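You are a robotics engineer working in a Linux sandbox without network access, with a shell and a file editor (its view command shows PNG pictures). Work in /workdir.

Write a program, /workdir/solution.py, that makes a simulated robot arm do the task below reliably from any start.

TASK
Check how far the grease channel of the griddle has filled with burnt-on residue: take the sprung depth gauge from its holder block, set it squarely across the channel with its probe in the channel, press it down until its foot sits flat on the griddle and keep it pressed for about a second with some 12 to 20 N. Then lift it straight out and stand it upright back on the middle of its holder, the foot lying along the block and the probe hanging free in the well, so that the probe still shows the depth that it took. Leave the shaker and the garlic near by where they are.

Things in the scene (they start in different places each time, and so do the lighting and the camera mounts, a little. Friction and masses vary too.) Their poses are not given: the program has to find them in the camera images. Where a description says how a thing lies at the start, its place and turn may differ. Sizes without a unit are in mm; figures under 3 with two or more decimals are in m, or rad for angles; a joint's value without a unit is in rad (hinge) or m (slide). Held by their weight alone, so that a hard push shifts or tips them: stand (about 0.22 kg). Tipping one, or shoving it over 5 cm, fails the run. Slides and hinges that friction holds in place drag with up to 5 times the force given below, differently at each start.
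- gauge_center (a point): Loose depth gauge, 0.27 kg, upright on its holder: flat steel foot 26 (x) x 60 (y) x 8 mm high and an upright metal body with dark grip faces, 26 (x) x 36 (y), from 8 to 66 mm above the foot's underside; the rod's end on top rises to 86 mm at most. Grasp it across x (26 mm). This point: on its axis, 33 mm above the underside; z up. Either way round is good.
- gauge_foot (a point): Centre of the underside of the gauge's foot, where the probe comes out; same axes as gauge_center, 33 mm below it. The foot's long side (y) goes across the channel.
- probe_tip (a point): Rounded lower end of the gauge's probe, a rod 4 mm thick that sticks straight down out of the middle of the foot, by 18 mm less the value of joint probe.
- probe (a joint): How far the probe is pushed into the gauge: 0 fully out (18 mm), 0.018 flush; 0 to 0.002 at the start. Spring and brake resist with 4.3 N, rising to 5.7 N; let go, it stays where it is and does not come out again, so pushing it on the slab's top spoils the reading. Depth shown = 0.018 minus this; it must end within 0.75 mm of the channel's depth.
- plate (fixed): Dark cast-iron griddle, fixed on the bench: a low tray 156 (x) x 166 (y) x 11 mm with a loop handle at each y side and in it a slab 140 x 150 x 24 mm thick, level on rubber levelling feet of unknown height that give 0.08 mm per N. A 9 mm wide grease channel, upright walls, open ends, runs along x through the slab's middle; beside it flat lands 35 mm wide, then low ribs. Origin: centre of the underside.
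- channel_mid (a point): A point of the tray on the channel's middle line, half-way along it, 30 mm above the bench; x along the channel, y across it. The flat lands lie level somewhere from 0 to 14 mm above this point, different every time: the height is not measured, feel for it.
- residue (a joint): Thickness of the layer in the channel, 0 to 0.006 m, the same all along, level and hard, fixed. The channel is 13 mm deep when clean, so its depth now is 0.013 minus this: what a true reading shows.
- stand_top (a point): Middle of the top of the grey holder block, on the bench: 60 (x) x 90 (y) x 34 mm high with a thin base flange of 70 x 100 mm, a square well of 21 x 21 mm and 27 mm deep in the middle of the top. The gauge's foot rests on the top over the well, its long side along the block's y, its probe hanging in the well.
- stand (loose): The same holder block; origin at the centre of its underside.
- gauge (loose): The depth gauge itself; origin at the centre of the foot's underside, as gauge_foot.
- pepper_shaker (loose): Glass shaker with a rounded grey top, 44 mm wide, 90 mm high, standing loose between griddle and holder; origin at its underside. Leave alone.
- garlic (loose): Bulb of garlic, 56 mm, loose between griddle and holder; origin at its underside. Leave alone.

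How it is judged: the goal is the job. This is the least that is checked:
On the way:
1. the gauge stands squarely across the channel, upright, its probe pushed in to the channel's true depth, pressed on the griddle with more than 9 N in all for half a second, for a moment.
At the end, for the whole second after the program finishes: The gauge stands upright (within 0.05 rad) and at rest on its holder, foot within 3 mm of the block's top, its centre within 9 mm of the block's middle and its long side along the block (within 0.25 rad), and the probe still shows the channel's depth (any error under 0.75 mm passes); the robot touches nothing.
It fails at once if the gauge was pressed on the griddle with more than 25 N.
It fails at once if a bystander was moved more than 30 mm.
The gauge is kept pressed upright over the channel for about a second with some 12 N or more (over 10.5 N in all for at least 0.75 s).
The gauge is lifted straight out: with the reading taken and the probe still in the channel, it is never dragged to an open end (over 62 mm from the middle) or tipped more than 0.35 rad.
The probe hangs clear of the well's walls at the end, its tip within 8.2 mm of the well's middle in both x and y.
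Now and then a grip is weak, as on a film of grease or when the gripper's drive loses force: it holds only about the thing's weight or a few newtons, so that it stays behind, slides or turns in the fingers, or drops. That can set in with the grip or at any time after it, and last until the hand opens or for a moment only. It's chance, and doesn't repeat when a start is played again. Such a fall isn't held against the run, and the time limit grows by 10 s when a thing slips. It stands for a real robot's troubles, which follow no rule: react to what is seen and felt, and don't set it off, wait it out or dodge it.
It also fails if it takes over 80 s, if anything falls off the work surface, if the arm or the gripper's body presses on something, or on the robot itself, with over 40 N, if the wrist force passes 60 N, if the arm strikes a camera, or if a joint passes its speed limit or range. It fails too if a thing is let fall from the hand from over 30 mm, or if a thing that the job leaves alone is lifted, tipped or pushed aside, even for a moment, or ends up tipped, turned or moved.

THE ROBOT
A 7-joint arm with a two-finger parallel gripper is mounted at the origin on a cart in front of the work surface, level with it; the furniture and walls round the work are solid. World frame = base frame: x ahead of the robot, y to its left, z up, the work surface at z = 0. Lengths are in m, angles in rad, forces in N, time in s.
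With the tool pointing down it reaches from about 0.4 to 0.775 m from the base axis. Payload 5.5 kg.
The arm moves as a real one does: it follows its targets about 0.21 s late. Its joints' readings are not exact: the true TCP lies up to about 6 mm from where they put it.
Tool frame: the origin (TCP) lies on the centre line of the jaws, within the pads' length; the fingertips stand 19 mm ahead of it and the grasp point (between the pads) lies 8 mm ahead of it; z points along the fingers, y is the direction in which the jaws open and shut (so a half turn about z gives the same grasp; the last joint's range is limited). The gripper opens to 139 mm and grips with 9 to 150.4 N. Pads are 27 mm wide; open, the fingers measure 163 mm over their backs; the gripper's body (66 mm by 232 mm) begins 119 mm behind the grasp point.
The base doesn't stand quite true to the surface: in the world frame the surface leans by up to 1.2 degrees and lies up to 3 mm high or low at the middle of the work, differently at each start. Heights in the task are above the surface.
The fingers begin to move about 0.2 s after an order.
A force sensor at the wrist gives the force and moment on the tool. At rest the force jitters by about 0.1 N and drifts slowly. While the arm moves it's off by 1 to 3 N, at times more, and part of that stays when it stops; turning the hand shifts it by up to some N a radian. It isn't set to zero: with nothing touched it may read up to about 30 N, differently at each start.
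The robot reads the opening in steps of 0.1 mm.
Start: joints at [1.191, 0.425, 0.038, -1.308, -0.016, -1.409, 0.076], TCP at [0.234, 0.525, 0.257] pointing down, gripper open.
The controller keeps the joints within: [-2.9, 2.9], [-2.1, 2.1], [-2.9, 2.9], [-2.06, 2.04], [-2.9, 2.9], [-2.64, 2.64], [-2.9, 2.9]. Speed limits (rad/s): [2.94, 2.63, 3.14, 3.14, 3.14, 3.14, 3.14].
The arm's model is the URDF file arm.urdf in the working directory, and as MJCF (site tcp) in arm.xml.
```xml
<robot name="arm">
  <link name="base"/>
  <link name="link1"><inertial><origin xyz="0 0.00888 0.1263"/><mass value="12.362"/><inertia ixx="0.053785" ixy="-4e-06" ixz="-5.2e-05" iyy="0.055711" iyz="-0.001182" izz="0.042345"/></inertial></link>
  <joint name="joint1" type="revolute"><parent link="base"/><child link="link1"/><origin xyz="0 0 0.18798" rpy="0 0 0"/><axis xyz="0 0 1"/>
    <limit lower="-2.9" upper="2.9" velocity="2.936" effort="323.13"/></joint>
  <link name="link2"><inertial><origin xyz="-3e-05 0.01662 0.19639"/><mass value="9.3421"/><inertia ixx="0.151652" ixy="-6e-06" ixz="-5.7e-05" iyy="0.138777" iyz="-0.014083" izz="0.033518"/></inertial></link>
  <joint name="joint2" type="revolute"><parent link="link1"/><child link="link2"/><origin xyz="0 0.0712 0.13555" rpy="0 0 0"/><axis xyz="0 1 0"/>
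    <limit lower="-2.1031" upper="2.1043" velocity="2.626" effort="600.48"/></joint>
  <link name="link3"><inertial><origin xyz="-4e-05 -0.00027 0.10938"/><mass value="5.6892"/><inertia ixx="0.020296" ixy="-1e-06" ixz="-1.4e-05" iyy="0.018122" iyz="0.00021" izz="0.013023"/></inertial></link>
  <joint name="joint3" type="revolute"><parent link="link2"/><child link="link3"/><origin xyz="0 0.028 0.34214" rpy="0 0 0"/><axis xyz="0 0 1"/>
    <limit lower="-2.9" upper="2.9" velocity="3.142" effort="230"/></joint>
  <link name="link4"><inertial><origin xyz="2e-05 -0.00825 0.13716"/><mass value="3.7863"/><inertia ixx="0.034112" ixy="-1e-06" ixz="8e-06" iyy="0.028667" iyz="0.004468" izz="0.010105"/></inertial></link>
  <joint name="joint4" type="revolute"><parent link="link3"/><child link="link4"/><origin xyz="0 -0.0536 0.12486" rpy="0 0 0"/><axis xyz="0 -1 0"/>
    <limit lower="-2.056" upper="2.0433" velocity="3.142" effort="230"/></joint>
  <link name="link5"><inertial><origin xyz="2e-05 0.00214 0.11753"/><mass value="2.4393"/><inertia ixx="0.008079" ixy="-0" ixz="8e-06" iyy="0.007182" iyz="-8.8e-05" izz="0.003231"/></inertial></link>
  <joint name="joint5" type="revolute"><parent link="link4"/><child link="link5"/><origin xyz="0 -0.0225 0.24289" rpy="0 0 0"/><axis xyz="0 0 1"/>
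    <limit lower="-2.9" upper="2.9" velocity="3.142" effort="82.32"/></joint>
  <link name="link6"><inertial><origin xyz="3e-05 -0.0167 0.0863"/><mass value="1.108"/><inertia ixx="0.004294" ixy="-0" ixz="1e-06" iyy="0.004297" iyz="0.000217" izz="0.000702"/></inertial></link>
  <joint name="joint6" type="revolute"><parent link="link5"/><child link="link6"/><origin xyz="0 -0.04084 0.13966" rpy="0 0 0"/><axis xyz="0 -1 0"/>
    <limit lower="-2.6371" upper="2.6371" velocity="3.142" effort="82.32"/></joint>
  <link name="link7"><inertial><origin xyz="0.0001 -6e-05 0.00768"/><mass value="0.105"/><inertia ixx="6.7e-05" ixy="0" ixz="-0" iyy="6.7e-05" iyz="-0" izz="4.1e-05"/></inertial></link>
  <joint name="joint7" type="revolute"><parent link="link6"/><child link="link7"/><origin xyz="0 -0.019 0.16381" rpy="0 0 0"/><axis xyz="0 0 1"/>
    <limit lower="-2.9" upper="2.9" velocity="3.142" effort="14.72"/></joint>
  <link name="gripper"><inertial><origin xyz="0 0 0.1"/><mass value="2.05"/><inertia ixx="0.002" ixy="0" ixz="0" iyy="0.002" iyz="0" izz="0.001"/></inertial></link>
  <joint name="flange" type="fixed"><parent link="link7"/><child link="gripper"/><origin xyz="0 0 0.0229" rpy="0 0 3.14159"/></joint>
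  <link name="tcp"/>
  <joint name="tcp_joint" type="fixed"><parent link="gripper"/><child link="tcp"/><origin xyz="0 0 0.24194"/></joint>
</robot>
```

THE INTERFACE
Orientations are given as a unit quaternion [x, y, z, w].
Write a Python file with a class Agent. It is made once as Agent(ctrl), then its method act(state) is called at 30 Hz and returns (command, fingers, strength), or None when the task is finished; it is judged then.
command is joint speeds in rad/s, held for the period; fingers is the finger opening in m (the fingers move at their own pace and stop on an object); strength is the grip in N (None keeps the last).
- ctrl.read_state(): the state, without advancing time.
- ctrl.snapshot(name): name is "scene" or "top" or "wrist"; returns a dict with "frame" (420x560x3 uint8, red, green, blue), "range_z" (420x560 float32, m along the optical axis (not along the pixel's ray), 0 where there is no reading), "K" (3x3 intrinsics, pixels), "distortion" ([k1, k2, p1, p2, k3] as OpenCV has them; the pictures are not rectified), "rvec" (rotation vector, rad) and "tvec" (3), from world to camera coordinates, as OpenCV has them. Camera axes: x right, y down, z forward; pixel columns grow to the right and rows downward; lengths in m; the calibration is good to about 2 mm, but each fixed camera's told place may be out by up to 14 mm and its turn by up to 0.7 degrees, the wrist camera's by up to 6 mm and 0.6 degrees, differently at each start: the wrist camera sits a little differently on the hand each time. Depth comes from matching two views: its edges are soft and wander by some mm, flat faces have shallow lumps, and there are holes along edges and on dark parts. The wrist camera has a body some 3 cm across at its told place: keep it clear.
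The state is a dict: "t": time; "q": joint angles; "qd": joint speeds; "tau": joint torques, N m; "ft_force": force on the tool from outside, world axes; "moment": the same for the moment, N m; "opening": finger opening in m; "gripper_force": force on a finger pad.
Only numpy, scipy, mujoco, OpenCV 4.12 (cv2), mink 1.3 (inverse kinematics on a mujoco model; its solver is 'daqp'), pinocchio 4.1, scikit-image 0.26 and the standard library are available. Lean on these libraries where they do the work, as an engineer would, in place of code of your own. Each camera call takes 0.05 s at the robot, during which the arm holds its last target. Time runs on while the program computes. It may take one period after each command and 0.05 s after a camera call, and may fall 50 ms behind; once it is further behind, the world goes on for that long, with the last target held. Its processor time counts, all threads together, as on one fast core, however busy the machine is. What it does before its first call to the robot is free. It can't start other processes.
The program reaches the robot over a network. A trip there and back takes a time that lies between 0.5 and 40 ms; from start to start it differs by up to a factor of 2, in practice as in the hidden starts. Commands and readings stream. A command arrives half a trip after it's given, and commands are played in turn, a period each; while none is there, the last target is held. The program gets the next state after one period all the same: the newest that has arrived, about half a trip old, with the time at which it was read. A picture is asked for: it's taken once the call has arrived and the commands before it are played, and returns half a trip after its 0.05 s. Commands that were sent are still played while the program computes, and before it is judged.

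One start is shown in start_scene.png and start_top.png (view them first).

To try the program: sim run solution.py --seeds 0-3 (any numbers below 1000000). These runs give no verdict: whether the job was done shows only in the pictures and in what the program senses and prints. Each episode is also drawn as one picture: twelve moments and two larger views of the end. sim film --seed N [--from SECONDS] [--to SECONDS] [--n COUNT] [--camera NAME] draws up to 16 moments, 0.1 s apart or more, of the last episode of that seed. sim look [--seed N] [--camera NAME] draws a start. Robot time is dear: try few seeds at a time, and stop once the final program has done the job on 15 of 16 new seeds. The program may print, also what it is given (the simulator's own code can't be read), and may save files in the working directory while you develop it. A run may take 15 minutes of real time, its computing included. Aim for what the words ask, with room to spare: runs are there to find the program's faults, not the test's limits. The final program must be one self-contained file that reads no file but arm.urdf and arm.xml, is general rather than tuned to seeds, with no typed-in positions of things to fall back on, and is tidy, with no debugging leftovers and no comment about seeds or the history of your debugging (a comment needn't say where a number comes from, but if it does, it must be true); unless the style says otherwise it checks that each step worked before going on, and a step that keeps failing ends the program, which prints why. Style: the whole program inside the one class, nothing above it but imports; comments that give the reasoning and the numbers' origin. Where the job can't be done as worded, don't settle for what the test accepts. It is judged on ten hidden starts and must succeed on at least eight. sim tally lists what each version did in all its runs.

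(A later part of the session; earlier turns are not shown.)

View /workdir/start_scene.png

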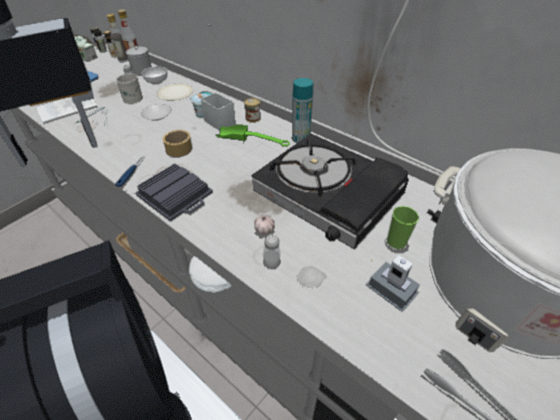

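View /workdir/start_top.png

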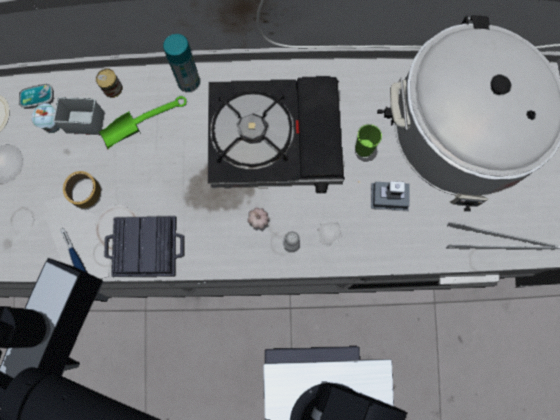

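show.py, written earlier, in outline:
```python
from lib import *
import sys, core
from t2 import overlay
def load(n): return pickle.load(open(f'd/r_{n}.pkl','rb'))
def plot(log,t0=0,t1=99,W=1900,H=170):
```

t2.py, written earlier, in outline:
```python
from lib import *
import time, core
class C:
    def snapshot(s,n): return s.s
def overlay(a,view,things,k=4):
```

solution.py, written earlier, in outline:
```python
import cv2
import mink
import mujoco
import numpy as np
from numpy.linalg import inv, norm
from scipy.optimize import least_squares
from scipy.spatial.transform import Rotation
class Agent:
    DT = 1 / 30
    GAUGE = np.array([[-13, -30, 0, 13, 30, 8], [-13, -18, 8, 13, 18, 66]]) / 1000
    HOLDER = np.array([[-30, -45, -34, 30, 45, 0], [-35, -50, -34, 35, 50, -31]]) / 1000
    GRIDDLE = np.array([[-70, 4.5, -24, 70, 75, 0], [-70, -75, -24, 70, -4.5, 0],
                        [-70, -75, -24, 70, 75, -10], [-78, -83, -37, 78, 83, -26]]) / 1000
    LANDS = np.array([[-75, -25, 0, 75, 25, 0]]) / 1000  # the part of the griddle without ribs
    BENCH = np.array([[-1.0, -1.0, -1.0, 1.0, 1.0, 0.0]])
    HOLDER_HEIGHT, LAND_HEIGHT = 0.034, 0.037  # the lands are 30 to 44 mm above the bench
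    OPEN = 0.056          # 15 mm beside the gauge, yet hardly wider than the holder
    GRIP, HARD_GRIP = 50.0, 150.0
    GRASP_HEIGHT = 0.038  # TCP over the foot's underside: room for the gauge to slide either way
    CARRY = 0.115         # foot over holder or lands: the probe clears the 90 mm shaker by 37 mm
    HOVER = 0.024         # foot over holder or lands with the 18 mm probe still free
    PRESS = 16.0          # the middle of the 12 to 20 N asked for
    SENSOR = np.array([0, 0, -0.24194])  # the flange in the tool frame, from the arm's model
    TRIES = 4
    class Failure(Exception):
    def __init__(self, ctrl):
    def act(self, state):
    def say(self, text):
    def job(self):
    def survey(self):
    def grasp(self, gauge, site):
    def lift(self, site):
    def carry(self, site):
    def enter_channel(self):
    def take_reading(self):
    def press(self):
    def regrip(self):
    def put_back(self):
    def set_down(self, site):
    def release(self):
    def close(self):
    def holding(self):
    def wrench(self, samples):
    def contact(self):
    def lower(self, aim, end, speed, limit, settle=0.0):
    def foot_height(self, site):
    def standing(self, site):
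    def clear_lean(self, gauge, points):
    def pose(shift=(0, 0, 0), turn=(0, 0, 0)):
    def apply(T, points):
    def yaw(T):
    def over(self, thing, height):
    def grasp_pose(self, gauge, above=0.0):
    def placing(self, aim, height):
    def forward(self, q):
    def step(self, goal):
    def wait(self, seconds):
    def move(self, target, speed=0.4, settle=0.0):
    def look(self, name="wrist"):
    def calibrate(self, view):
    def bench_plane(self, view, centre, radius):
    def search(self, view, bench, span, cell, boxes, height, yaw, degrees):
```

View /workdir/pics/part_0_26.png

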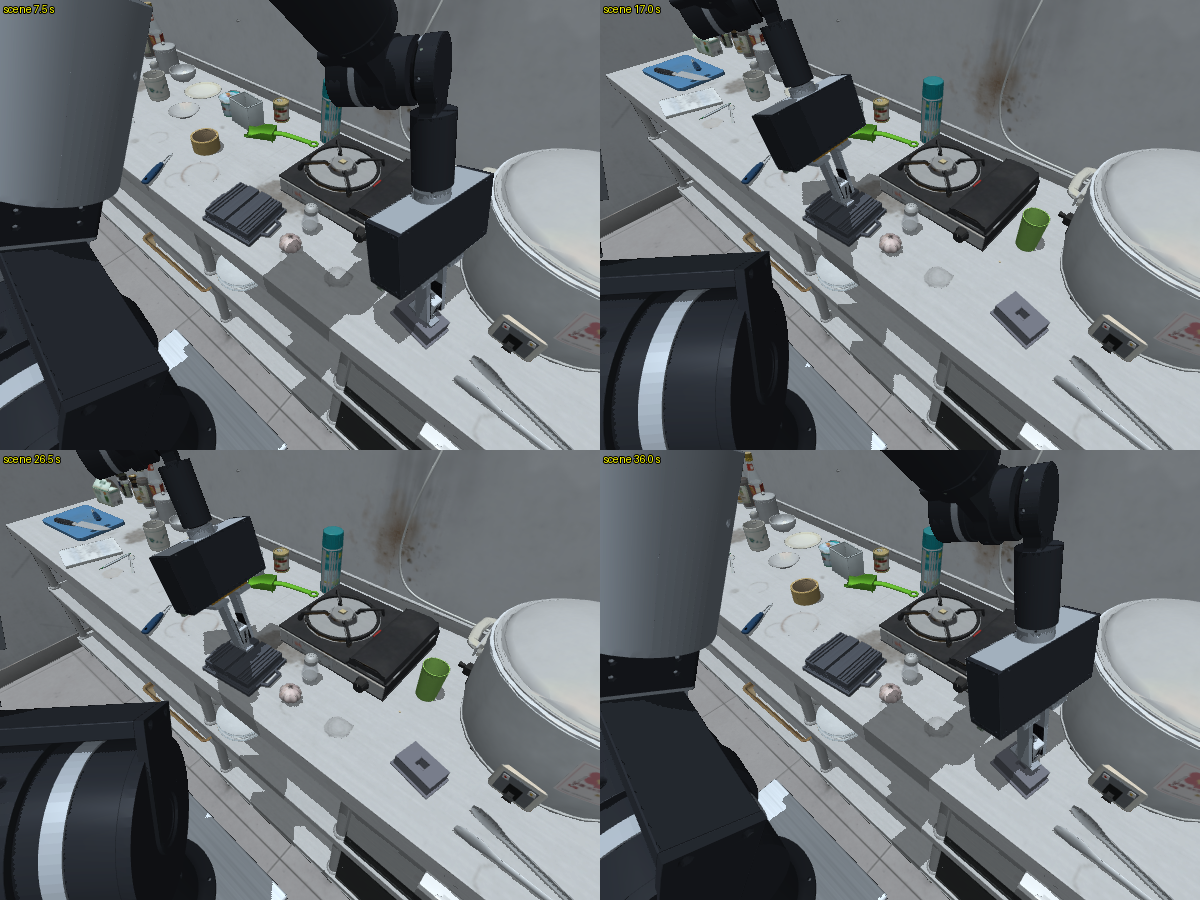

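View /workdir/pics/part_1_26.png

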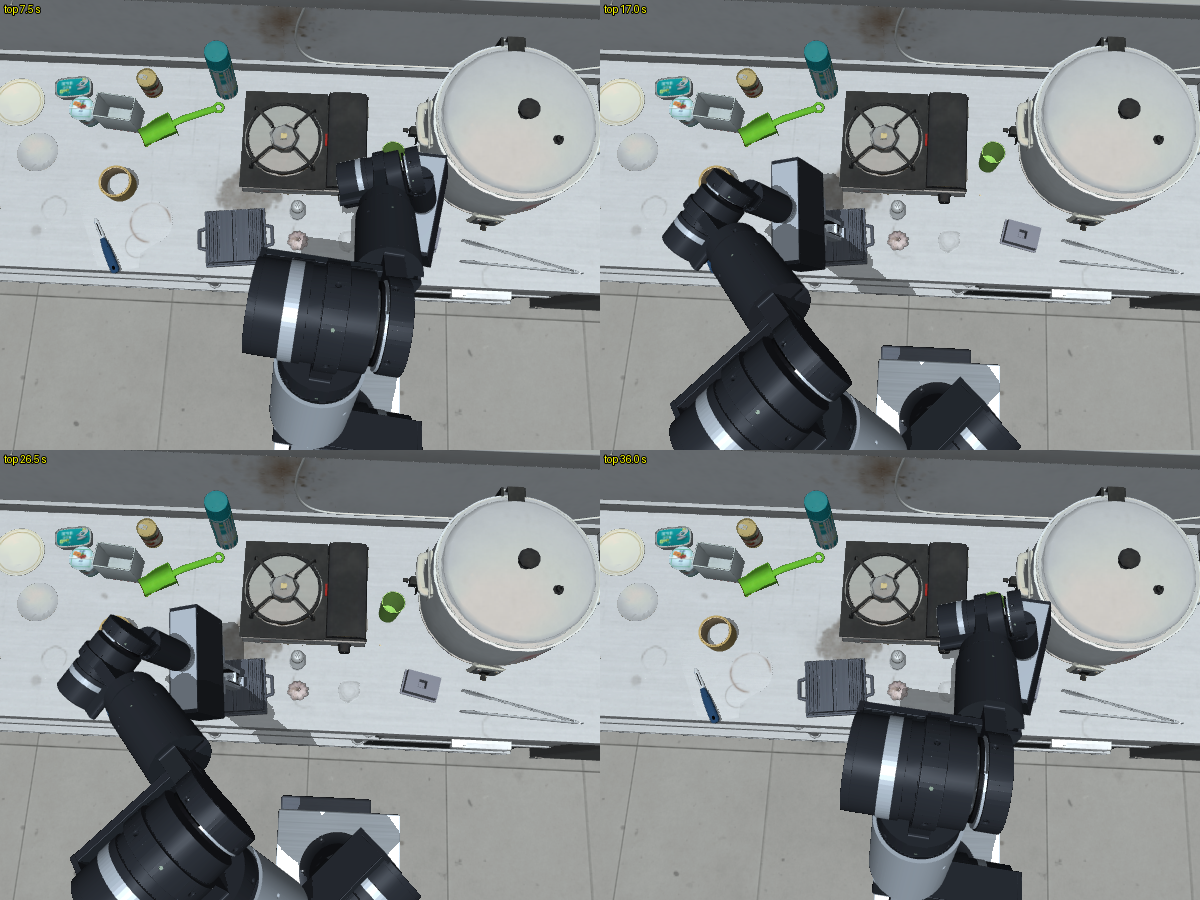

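```bash
cd /workdir; cat > t4.py <<'E'
from show import *
import solution
from t2 import C
from numpy.linalg import inv,norm
ims=[]
for n in ('2.7588','-0.7338','0.6329','2.3001','-0.2030','0.6506'):
    log,V=load(n); c=C(); a=solution.Agent(c); c.s=V[0]['shot']; v=a.look('top'); b=a.bench_plane(v,(.58,.0),.5)
    rough=a.search(v,b,(.26,.7),.005,np.r_[a.HOLDER,a.GAUGE],.034,0,range(-90,90,15))
    w=[w for w in V if len(w['fits'])==2 and len(w['fits'][0][1])==2][0]; h,g=w['fits'][0][0],w['fits'][1][0]
    P=v['points']+h[:3,3]-rough[:3,3]; print(n,'gauge',g[:3,3],np.degrees(a.yaw(g)),'shift',h[:3,3]-rough[:3,3])
    P=P[(P[:,2]>.13)&(P[:,0]>.4)&(P[:,1]<0)]
    for lean in (0,.1,.2,.3,.4,.5):
        a.lean=lean; o=[]
        for ab in (0,.025,.05,.075,.1,.125):
            L=a.apply(inv(a.grasp_pose(g,ab)),P)-(0,0,-.176); d=abs(L)-(.033,.116,.066); d=norm(np.maximum(d,0),axis=1)+np.minimum(d.max(1),0); o.append(np.sort(d)[9]*1e3)
        print('  ',lean,np.round(o))
    im=np.full((500,600,3),255,np.uint8); P=P[np.argsort(-P[:,2])]; px=lambda P:np.c_[(-P[:,1]-.05)*1500,(.8-P[:,0])*1500].astype(np.int32)
    for p,cc in zip(px(P),col(P[None,:,2],.13,.3)[0]): cv2.circle(im,tuple(p),2,cc.tolist(),-1)
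    i=np.argmin([l[2][2,3]+(l[2][1,3]>0) for l in log]); T=log[i][2]
    for z in (-.111,-.242): cv2.polylines(im,[px(a.apply(T,np.array([[.033,.116,z],[.033,-.116,z],[-.033,-.116,z],[-.033,.116,z]])))],True,(0,0,0))
    ims.append(im)
    F=np.array([l[0]['ft_force'] for l in log]); print('   F before/at grasp',F[120:150].mean(0),F[i-3:i].mean(0))
cv2.imwrite('m.png',np.vstack([np.hstack(ims[:3]),np.hstack(ims[3:])]))
E
python t4.py
```

View /workdir/m.png

```text
2.7588 gauge [ 0.4965 -0.2171  0.0388] -11.168146044385963 shift [ 0.0192 -0.0087  0.0047]
   0 [-17. -16. -13.  -3.  15.  39.]
   0.1 [-11. -10.  -8.   0.  19.  43.]
   0.2 [-5. -3. -3.  5. 25. 47.]
   0.3 [ 1.  3.  4. 11. 30. 50.]
   0.4 [ 7.  9. 10. 16. 33. 53.]
   0.5 [15. 16. 16. 20. 36. 54.]
   F before/at grasp [ 2.3583 -1.5863 -2.5008] [-0.8938  1.9073 -1.7876]
-0.7338 gauge [ 0.5833 -0.1374  0.0342] 10.950671376497501 shift [ 0.0103 -0.0133  0.0045]
   0 [ 6.  6. 19. 39. 50. 66.]
   0.1 [20. 18. 27. 48. 60. 76.]
   0.2 [32. 29. 37. 55. 71. 85.]
   0.3 [44. 40. 47. 63. 81. 94.]
   0.4 [ 55.  52.  57.  70.  89. 103.]
   0.5 [ 66.  63.  67.  78.  95. 112.]
   F before/at grasp [-0.8869 -2.8713  2.343 ] [-0.3408 -2.6079  2.5828]
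0.6329 gauge [ 0.5579 -0.1677  0.0386] -8.561723926231464 shift [ 0.0082 -0.0026  0.0122]
   0 [-10. -10.  -8.   0.  16.  36.]
   0.1 [-2. -2. -1.  5. 23. 44.]
   0.2 [ 4.  4.  6. 13. 32. 51.]
   0.3 [ 9.  9. 15. 21. 38. 57.]
   0.4 [15. 13. 24. 30. 44. 64.]
   0.5 [21. 17. 27. 40. 50. 68.]
   F before/at grasp [ 0.1403 -4.5802  0.4432] [ 0.3022 -4.3275  0.4763]
2.3001 gauge [ 0.5585 -0.1812  0.0476] 13.63277783249276 shift [ 0.0086 -0.0083  0.0103]
   0 [ 5.  7. 12. 15. 32. 54.]
   0.1 [15. 15. 23. 26. 41. 61.]
   0.2 [26. 25. 34. 38. 50. 68.]
   0.3 [36. 34. 44. 49. 59. 76.]
   0.4 [47. 44. 53. 60. 68. 83.]
   0.5 [57. 54. 61. 71. 78. 91.]
   F before/at grasp [ 2.7899  5.0464 -1.4565] [ 2.1517  5.6148 -0.8802]
-0.2030 gauge [ 0.538  -0.1336  0.0326] 7.9069750932524805 shift [-0.0047 -0.0032 -0.0061]
   0 [45. 45. 50. 55. 65. 80.]
   0.1 [54. 53. 59. 66. 76. 89.]
   0.2 [64. 63. 69. 78. 86. 99.]
   0.3 [ 74.  73.  78.  88.  96. 108.]
   0.4 [ 84.  83.  87.  98. 107. 118.]
   0.5 [ 95.  93.  96. 106. 116. 127.]
   F before/at grasp [ 0.1662 -1.0884 -6.9098] [ 0.0019 -0.8628 -6.9904]
0.6506 gauge [ 0.4309 -0.1976  0.04  ] -16.254289326690476 shift [ 0.0116 -0.0198  0.0143]
   0 [44. 45. 46. 48. 58. 74.]
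   0.1 [48. 49. 49. 52. 62. 78.]
   0.2 [53. 53. 53. 55. 65. 81.]
   0.3 [58. 57. 57. 60. 69. 84.]
   0.4 [63. 62. 61. 64. 73. 87.]
   0.5 [68. 68. 67. 69. 77. 91.]
   F before/at grasp [ 1.7703 -4.4696 -2.1076] [ 1.4187 -3.7257 -0.1106]
```

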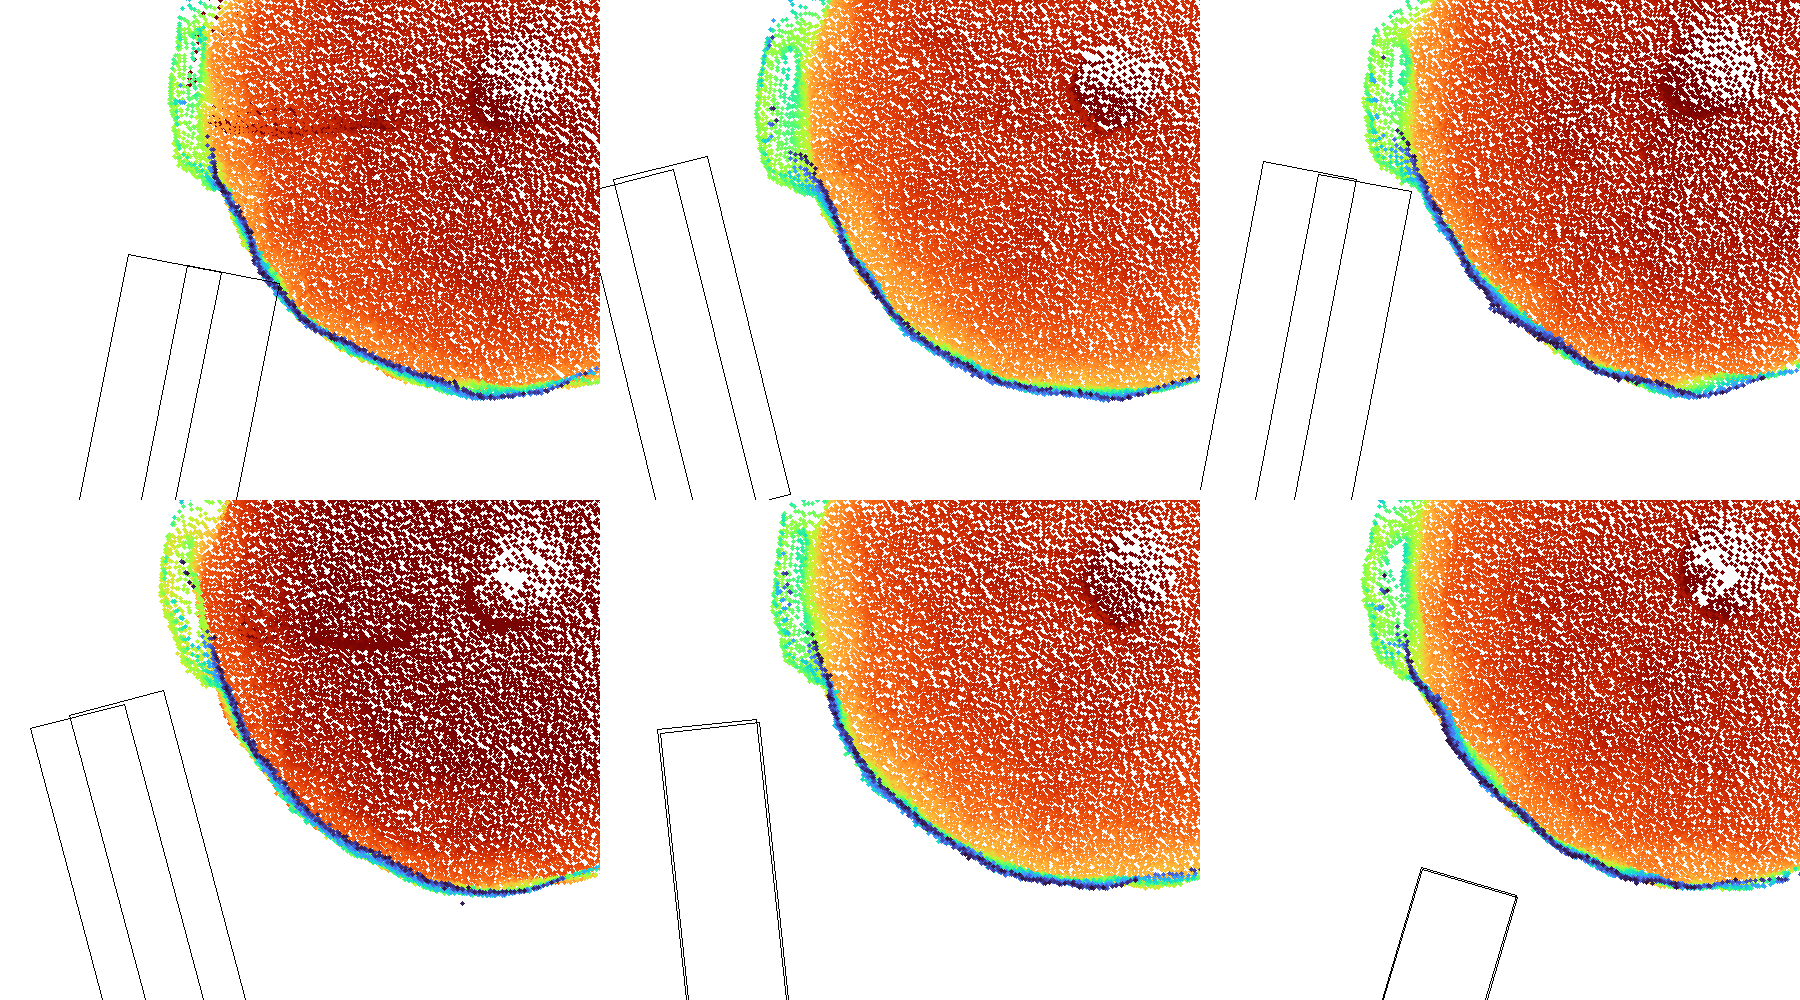

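```bash
cd /workdir; cat > t5.py <<'E'
from show import *
import sys
from numpy.linalg import inv
ims=[]
for n in sys.argv[1:]:
  log,V=load(n); W=np.array([np.r_[l[0]['ft_force'],l[0]['moment']] for l in log]); y=np.array([l[2][1,3] for l in log]); z=np.array([l[2][2,3] for l in log]); t=np.array([l[0]['t'] for l in log])
  i=np.argmin(z+(y<.2)); k=np.where((y>.2)&(z<z[i]+.018)&(t>10))[0]; W0=W[k[:8]].mean(0); held=[v['held'] for v in V if v['t']<t[i] and v['held'] is not None][-1]
  R=[]
  for j in k:
    H=log[j][2]; G=H@held; w=W[j]-W0; M=w[3:]-np.cross(G[:3,3]-(H[:3,3]-.24194*H[:3,2]),w[:3]); 
    R.append([w[:3]@G[:3,2]/25,M@G[:3,0],w[:3]@G[:3,1]/10,np.degrees((inv(log[k[0]][1]@held)@log[j][1]@held)[2,1])/2,np.degrees((inv(log[k[0]][2]@held)@G)[2,1])/2,M@G[:3,1]])
  R=np.array(R); im=np.full((400,620,3),255,np.uint8)
  for m in range(-5,11): cv2.line(im,(0,260-m*25),(620,260-m*25),(220 if m else 100,)*3)
  for r,c in zip(R.T,((255,0,0),(0,0,255),(0,160,0),(0,0,0),(120,120,120),(0,200,255))): cv2.polylines(im,[np.c_[np.arange(len(r))*620/len(r),260-250*r].astype(np.int32)],False,c)
  cv2.putText(im,n,(10,20),0,.5,(0,0,0)); ims.append(im)
while len(ims)%3: ims.append(ims[0]*0)
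cv2.imwrite('m.png',np.vstack([np.hstack(ims[i:i+3]) for i in range(0,len(ims),3)]))
E
python t5.py 2.6826 0.6506 -0.2030 2.3001 -0.7338 0.6329 2.7588 -1.3855 -4.6177
```

View /workdir/m.png

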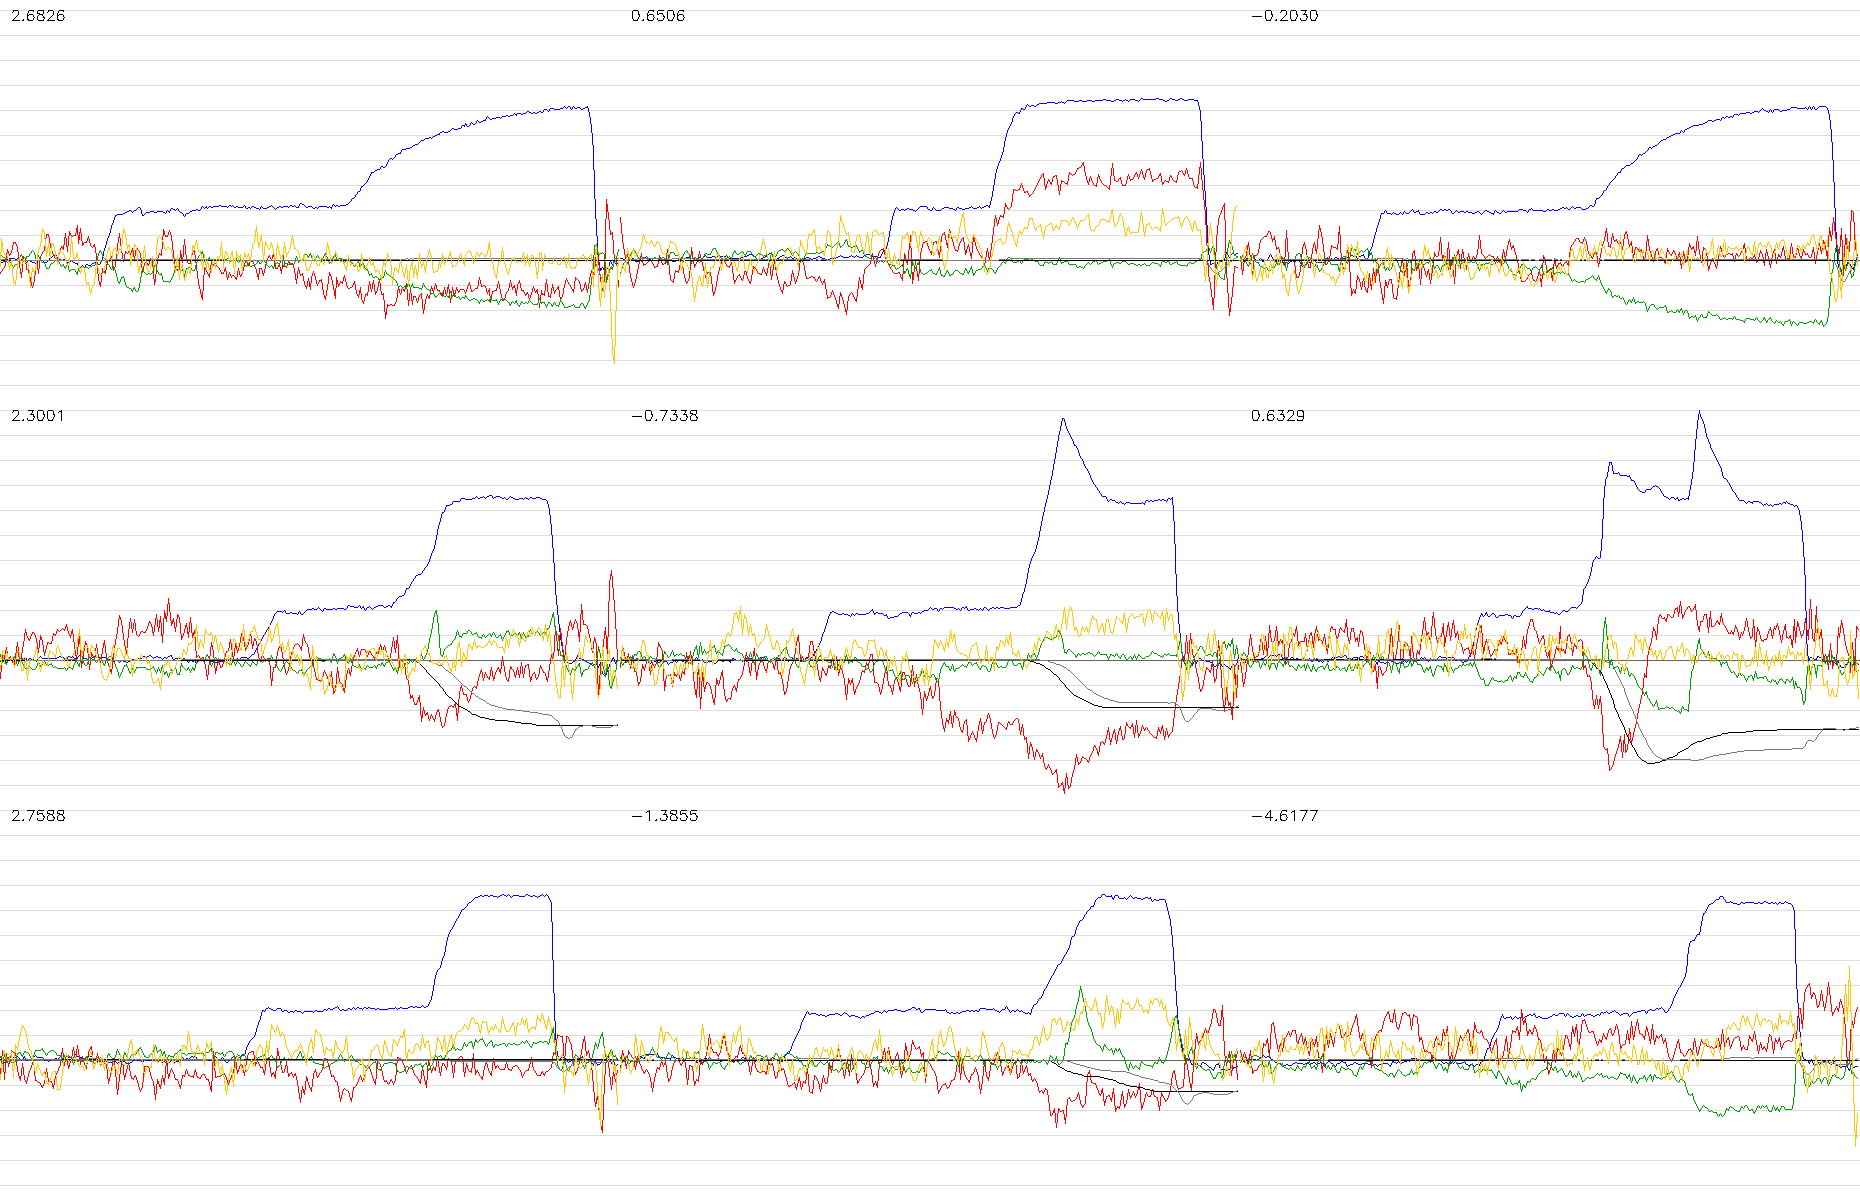

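```bash
cd /workdir; cat > t6.py <<'E'
from show import *
import solution,sys
from t2 import C
from numpy.linalg import inv,norm
for n in ('2.3001','-0.7338','0.6329','2.7588','-1.3855','-4.6177'):
    log,V=load(n); c=C(); a=solution.Agent(c); print(n); ref=None
    a.mount=inv(V[1]['hand'])@cam(V[1]['shot']); a.mount_error=-(inv(V[2]['hand'])@V[2]['camera']-a.mount)[1,3]
    for w in V:
        if w['held'] is None: continue
        c.s=w['shot']; a.state=w['st']; v=a.look(); T=w['fits'][0][0]
        sil=a.render(v['rays'],v['camera'],T,a.GAUGE)<1
        out=[inv(v['hand'])@T]; sc=[]
        for k in (5,9):
            v2=dict(v); v2['valid']=v['valid']&(cv2.erode(sil.astype(np.uint8),np.ones((k,k)))>0)
            T2,s=a.fit(v2,a.GAUGE,T,[(T@a.pose((0,0,-.02)),a.BENCH)],free=(1,2,3)); out.append(inv(v['hand'])@T2); sc.append(s)
        if ref is None: ref=w['held']
        m=a.pose((0,0,.038)); print('  %.1f'%w['t'],*['| %5.1f %5.1f %5.1f'%(d[1,3]*1e3,d[2,3]*1e3,np.degrees(d[2,1])) for d in [inv(ref@m)@o@m for o in out]],np.round(sc,2))
E
python t6.py
```

```text
2.3001
  8.7 |  -0.1   0.6  -0.9 |  -0.1   0.1  -0.4 |  -0.0  -0.0  -0.2 [0.93 0.94]
  9.3 |   0.7  -4.2  -0.5 |   0.7  -4.5  -0.2 |   0.8  -4.6  -0.2 [0.94 0.94]
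  11.1 |  -1.1   0.2  -0.7 |  -1.1  -0.2  -0.2 |  -1.1  -0.4  -0.0 [0.95 0.95]
  11.7 |  -1.0   0.3  -0.9 |  -1.0  -0.2  -0.3 |  -1.0  -0.4   0.0 [0.93 0.93]
  13.1 |  -0.9   0.7  -1.3 |  -1.0  -0.1  -0.8 |  -0.8  -0.3  -0.4 [0.93 0.93]
  16.7 |  -0.7   1.7  -1.3 |  -1.1  -0.1  -0.5 |  -1.0  -0.4  -0.2 [0.92 0.94]
  18.2 |  -1.1   0.4  -1.1 |  -1.1  -0.1  -0.5 |  -1.1  -0.3  -0.4 [0.93 0.95]
  18.9 |  -1.2   0.2  -1.2 |  -1.2  -0.1  -0.7 |  -1.2  -0.3  -0.4 [0.94 0.94]
  29.1 |  -1.0   0.1  -1.1 |  -1.0  -0.2  -0.6 |  -1.0  -0.3  -0.6 [0.93 0.94]
  29.7 |  -1.1   0.2  -1.2 |  -1.1  -0.1  -0.7 |  -1.1  -0.3  -0.6 [0.93 0.93]
  31.1 |  -1.1   0.2  -0.8 |  -1.2  -0.2  -0.5 |  -1.1  -0.3  -0.3 [0.93 0.94]
  34.7 |  -0.8   1.1  -1.1 |  -1.1  -0.0  -0.7 |  -1.0  -0.3  -0.4 [0.93 0.94]
  36.1 |  -1.0   0.5  -1.5 |  -1.1  -0.1  -0.8 |  -1.1  -0.3  -0.5 [0.92 0.94]
  41.8 |  -1.1   0.2  -1.0 |  -1.0  -0.1  -0.5 |  -1.0  -0.3  -0.5 [0.94 0.94]
-0.7338
  8.4 |  -0.1   0.4  -0.6 |  -0.2   0.1  -0.1 |  -0.3   0.0  -0.1 [0.98 0.99]
  9.0 |  -0.1   0.5  -1.0 |  -0.2   0.2  -0.3 |  -0.3   0.1  -0.2 [0.98 0.99]
  10.3 |   0.1   0.8  -1.5 |  -0.1   0.3  -0.4 |  -0.2   0.1  -0.2 [0.98 1.  ]
  13.6 |   0.5   1.1  -1.7 |  -0.1   0.3  -0.6 |  -0.2   0.1  -0.4 [0.97 0.99]
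  15.0 |   0.2   0.5  -1.3 |  -0.1   0.1  -0.5 |  -0.2   0.1  -0.5 [0.98 0.99]
  25.9 |  -0.0   0.4  -0.5 |  -0.1   0.1   0.1 |  -0.2  -0.0   0.1 [0.98 0.99]
  26.5 |  -0.1   0.4  -0.8 |  -0.2   0.2  -0.2 |  -0.2   0.0  -0.1 [0.98 0.99]
  27.8 |  -0.1   0.5  -0.9 |  -0.3   0.1  -0.2 |  -0.3   0.0  -0.2 [0.97 0.99]
  31.1 |   0.4   0.9  -1.7 |  -0.1   0.2  -0.4 |  -0.1   0.0  -0.1 [0.97 0.99]
  32.5 |   0.1   0.7  -1.6 |  -0.0   0.3  -0.5 |  -0.1   0.1  -0.3 [0.98 0.99]
  38.8 |  -0.1   0.4  -0.6 |  -0.2   0.1  -0.0 |  -0.2   0.0   0.1 [0.98 1.  ]
0.6329
  8.2 |   0.1   0.5  -0.8 |   0.1   0.1  -0.5 |   0.0   0.0  -0.7 [0.94 0.95]
  8.8 |   0.2   0.6  -0.8 |   0.1   0.1  -0.4 |   0.0  -0.0  -0.5 [0.94 0.94]
  10.2 |   0.3   0.5  -1.2 |   0.1   0.0  -0.5 |   0.0  -0.0  -0.6 [0.94 0.95]
  13.7 |   0.6   1.6  -1.2 |   0.0   0.2  -1.0 |  -0.0   0.0  -0.8 [0.93 0.95]
  15.1 |   0.1   0.5  -1.2 |   0.1   0.1  -0.8 |  -0.0   0.0  -0.9 [0.93 0.95]
  15.8 |   0.1   0.3  -0.6 |  -0.1  -0.0  -0.6 |  -0.1  -0.1  -0.7 [0.93 0.95]
  27.5 |   0.0   0.3  -0.7 |   0.0   0.1  -0.4 |  -0.1   0.0  -0.5 [0.93 0.94]
  28.1 |  -0.1   0.4  -0.8 |  -0.1   0.0  -0.4 |  -0.2   0.0  -0.7 [0.93 0.94]
  29.4 |   0.3   0.5  -1.0 |   0.1   0.1  -0.6 |   0.1  -0.0  -0.7 [0.93 0.94]
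  33.0 |   0.5   1.6  -0.6 |   0.0   0.2  -0.8 |  -0.0  -0.0  -0.8 [0.93 0.94]
  34.4 |   0.1   0.5  -0.8 |   0.0   0.1  -0.6 |  -0.0   0.0  -0.8 [0.93 0.94]
  40.0 |   0.0   0.6  -1.2 |  -0.0   0.2  -0.9 |  -0.1   0.1  -1.0 [0.93 0.94]
2.7588
  7.8 |  -0.1   0.7  -0.4 |  -0.0   0.2  -0.1 |  -0.1   0.1  -0.3 [0.94 0.94]
  8.5 |  -0.1   0.9  -0.5 |  -0.1   0.3  -0.7 |  -0.1   0.1  -0.7 [0.94 0.94]
  9.8 |  -0.1   0.9  -0.6 |  -0.1   0.1  -0.4 |  -0.2  -0.0  -0.3 [0.93 0.94]
  13.1 |   0.0   1.7   0.1 |  -0.3   0.3  -0.2 |  -0.3   0.0  -0.1 [0.93 0.95]
  14.6 |  -0.1   0.7  -0.4 |  -0.2   0.1  -0.4 |  -0.2   0.0  -0.5 [0.93 0.94]
  24.1 |  -0.3   0.7  -0.4 |  -0.3   0.2  -0.1 |  -0.3   0.1  -0.3 [0.93 0.94]
  24.7 |  -0.1   0.6  -0.6 |  -0.1   0.1  -0.4 |  -0.2   0.1  -0.6 [0.93 0.94]
  26.1 |   0.0   1.1  -0.5 |  -0.1   0.2  -0.6 |  -0.1   0.0  -0.5 [0.92 0.94]
  29.4 |   0.2   2.1  -0.1 |  -0.2   0.3  -0.3 |  -0.2   0.0  -0.2 [0.93 0.95]
  30.8 |  -0.1   1.0  -0.9 |  -0.1   0.3  -0.7 |  -0.1   0.2  -0.7 [0.93 0.94]
  31.9 |  -0.1   0.9  -0.6 |  -0.2   0.1  -0.4 |  -0.2   0.0  -0.6 [0.93 0.94]
  32.5 |   1.2 -22.9   0.4 |   0.3  -1.1   1.2 |   0.5  -1.5   3.4 [0.99 0.94]
  34.0 |  -0.1   0.8  -0.8 |  -0.1   0.1  -0.4 |  -0.1  -0.0  -0.4 [0.93 0.94]
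  34.5 |  -0.4 -21.2  -0.1 |   0.5  -1.0   3.1 |   0.4  -1.6   2.7 [0.92 0.94]
  35.7 |  -0.2   0.8  -0.2 |  -0.2   0.1  -0.3 |  -0.2  -0.0  -0.3 [0.93 0.94]
  36.3 |  -0.4 -21.6  -0.1 |  -0.1  -0.4   0.4 |   0.2  -1.0   2.7 [0.99 0.98]
  37.5 |  -0.1   0.8  -0.6 |  -0.1   0.2  -0.4 |  -0.1   0.1  -0.3 [0.94 0.94]
  38.1 |  -0.4 -22.0  -0.1 |   0.6  -1.6   2.4 |   0.5  -1.3   3.5 [0.94 0.94]
-1.3855
  8.5 |   0.2   0.5  -0.8 |   0.2   0.2  -0.4 |   0.3   0.1  -0.2 [0.92 0.92]
  9.1 |   0.2   0.6  -0.7 |   0.2   0.3  -0.4 |   0.2   0.1  -0.3 [0.92 0.92]
  10.5 |   0.2   0.6  -0.4 |   0.1   0.2  -0.3 |   0.1   0.1  -0.4 [0.92 0.92]
  13.6 |   0.2   1.1  -0.9 |   0.1   0.2  -0.9 |   0.1   0.1  -0.6 [0.93 0.93]
  15.0 |   0.1   0.5  -0.7 |   0.0   0.2  -0.7 |   0.0   0.1  -0.7 [0.93 0.93]
  25.0 |   0.1   0.4  -1.3 |   0.1   0.2  -1.0 |   0.1   0.1  -1.0 [0.93 0.93]
  25.6 |   0.0   0.3  -0.6 |   0.0   0.1  -0.4 |   0.1   0.0  -0.3 [0.92 0.93]
  27.0 |   0.0   0.4  -1.0 |   0.1   0.0  -0.3 |   0.1  -0.1  -0.2 [0.93 0.93]
  30.0 |   0.3   2.0  -0.9 |   0.2   0.3  -1.0 |   0.2   0.1  -0.8 [0.92 0.92]
  31.6 |   0.2   0.4  -0.8 |   0.2   0.2  -0.6 |   0.3   0.0  -0.4 [0.92 0.93]
  32.3 |   0.1   0.3  -0.9 |   0.2   0.1  -0.5 |   0.2   0.0  -0.3 [0.92 0.93]
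  37.8 |   0.3   0.4  -0.9 |   0.3   0.2  -0.6 |   0.3   0.1  -0.4 [0.93 0.93]
-4.6177
  7.4 |   0.3   0.2  -0.3 |   0.3  -0.0   0.2 |   0.4  -0.2   0.4 [0.94 0.95]
  8.0 |   0.0   0.4  -0.2 |   0.0   0.0   0.2 |   0.1  -0.2   0.5 [0.94 0.94]
  9.4 |   0.2   0.5  -0.3 |   0.1   0.1  -0.1 |   0.2  -0.1   0.1 [0.94 0.96]
  11.9 |   0.1   0.8  -0.5 |  -0.2   0.2   0.0 |  -0.0  -0.2   0.4 [0.94 0.96]
  13.4 |   0.3   0.4  -0.5 |   0.2   0.0  -0.2 |   0.3  -0.2   0.2 [0.94 0.95]
  23.7 |   0.2   0.4  -0.7 |   0.2   0.1  -0.2 |   0.2  -0.1  -0.1 [0.94 0.95]
  24.3 |   0.3   0.3  -0.8 |   0.3   0.0  -0.3 |   0.3  -0.1  -0.2 [0.94 0.95]
  25.7 |   0.1   0.3  -0.0 |   0.0  -0.1   0.2 |   0.1  -0.2   0.4 [0.94 0.95]
  28.2 |   0.3   1.1  -0.9 |   0.1   0.2  -0.1 |   0.3  -0.2   0.4 [0.94 0.95]
  29.6 |   0.1   0.4  -0.0 |   0.1  -0.1   0.4 |   0.2  -0.3   0.9 [0.94 0.94]
  35.8 |   0.1   0.3  -0.4 |   0.1   0.0   0.1 |   0.2  -0.2   0.3 [0.94 0.95]
```

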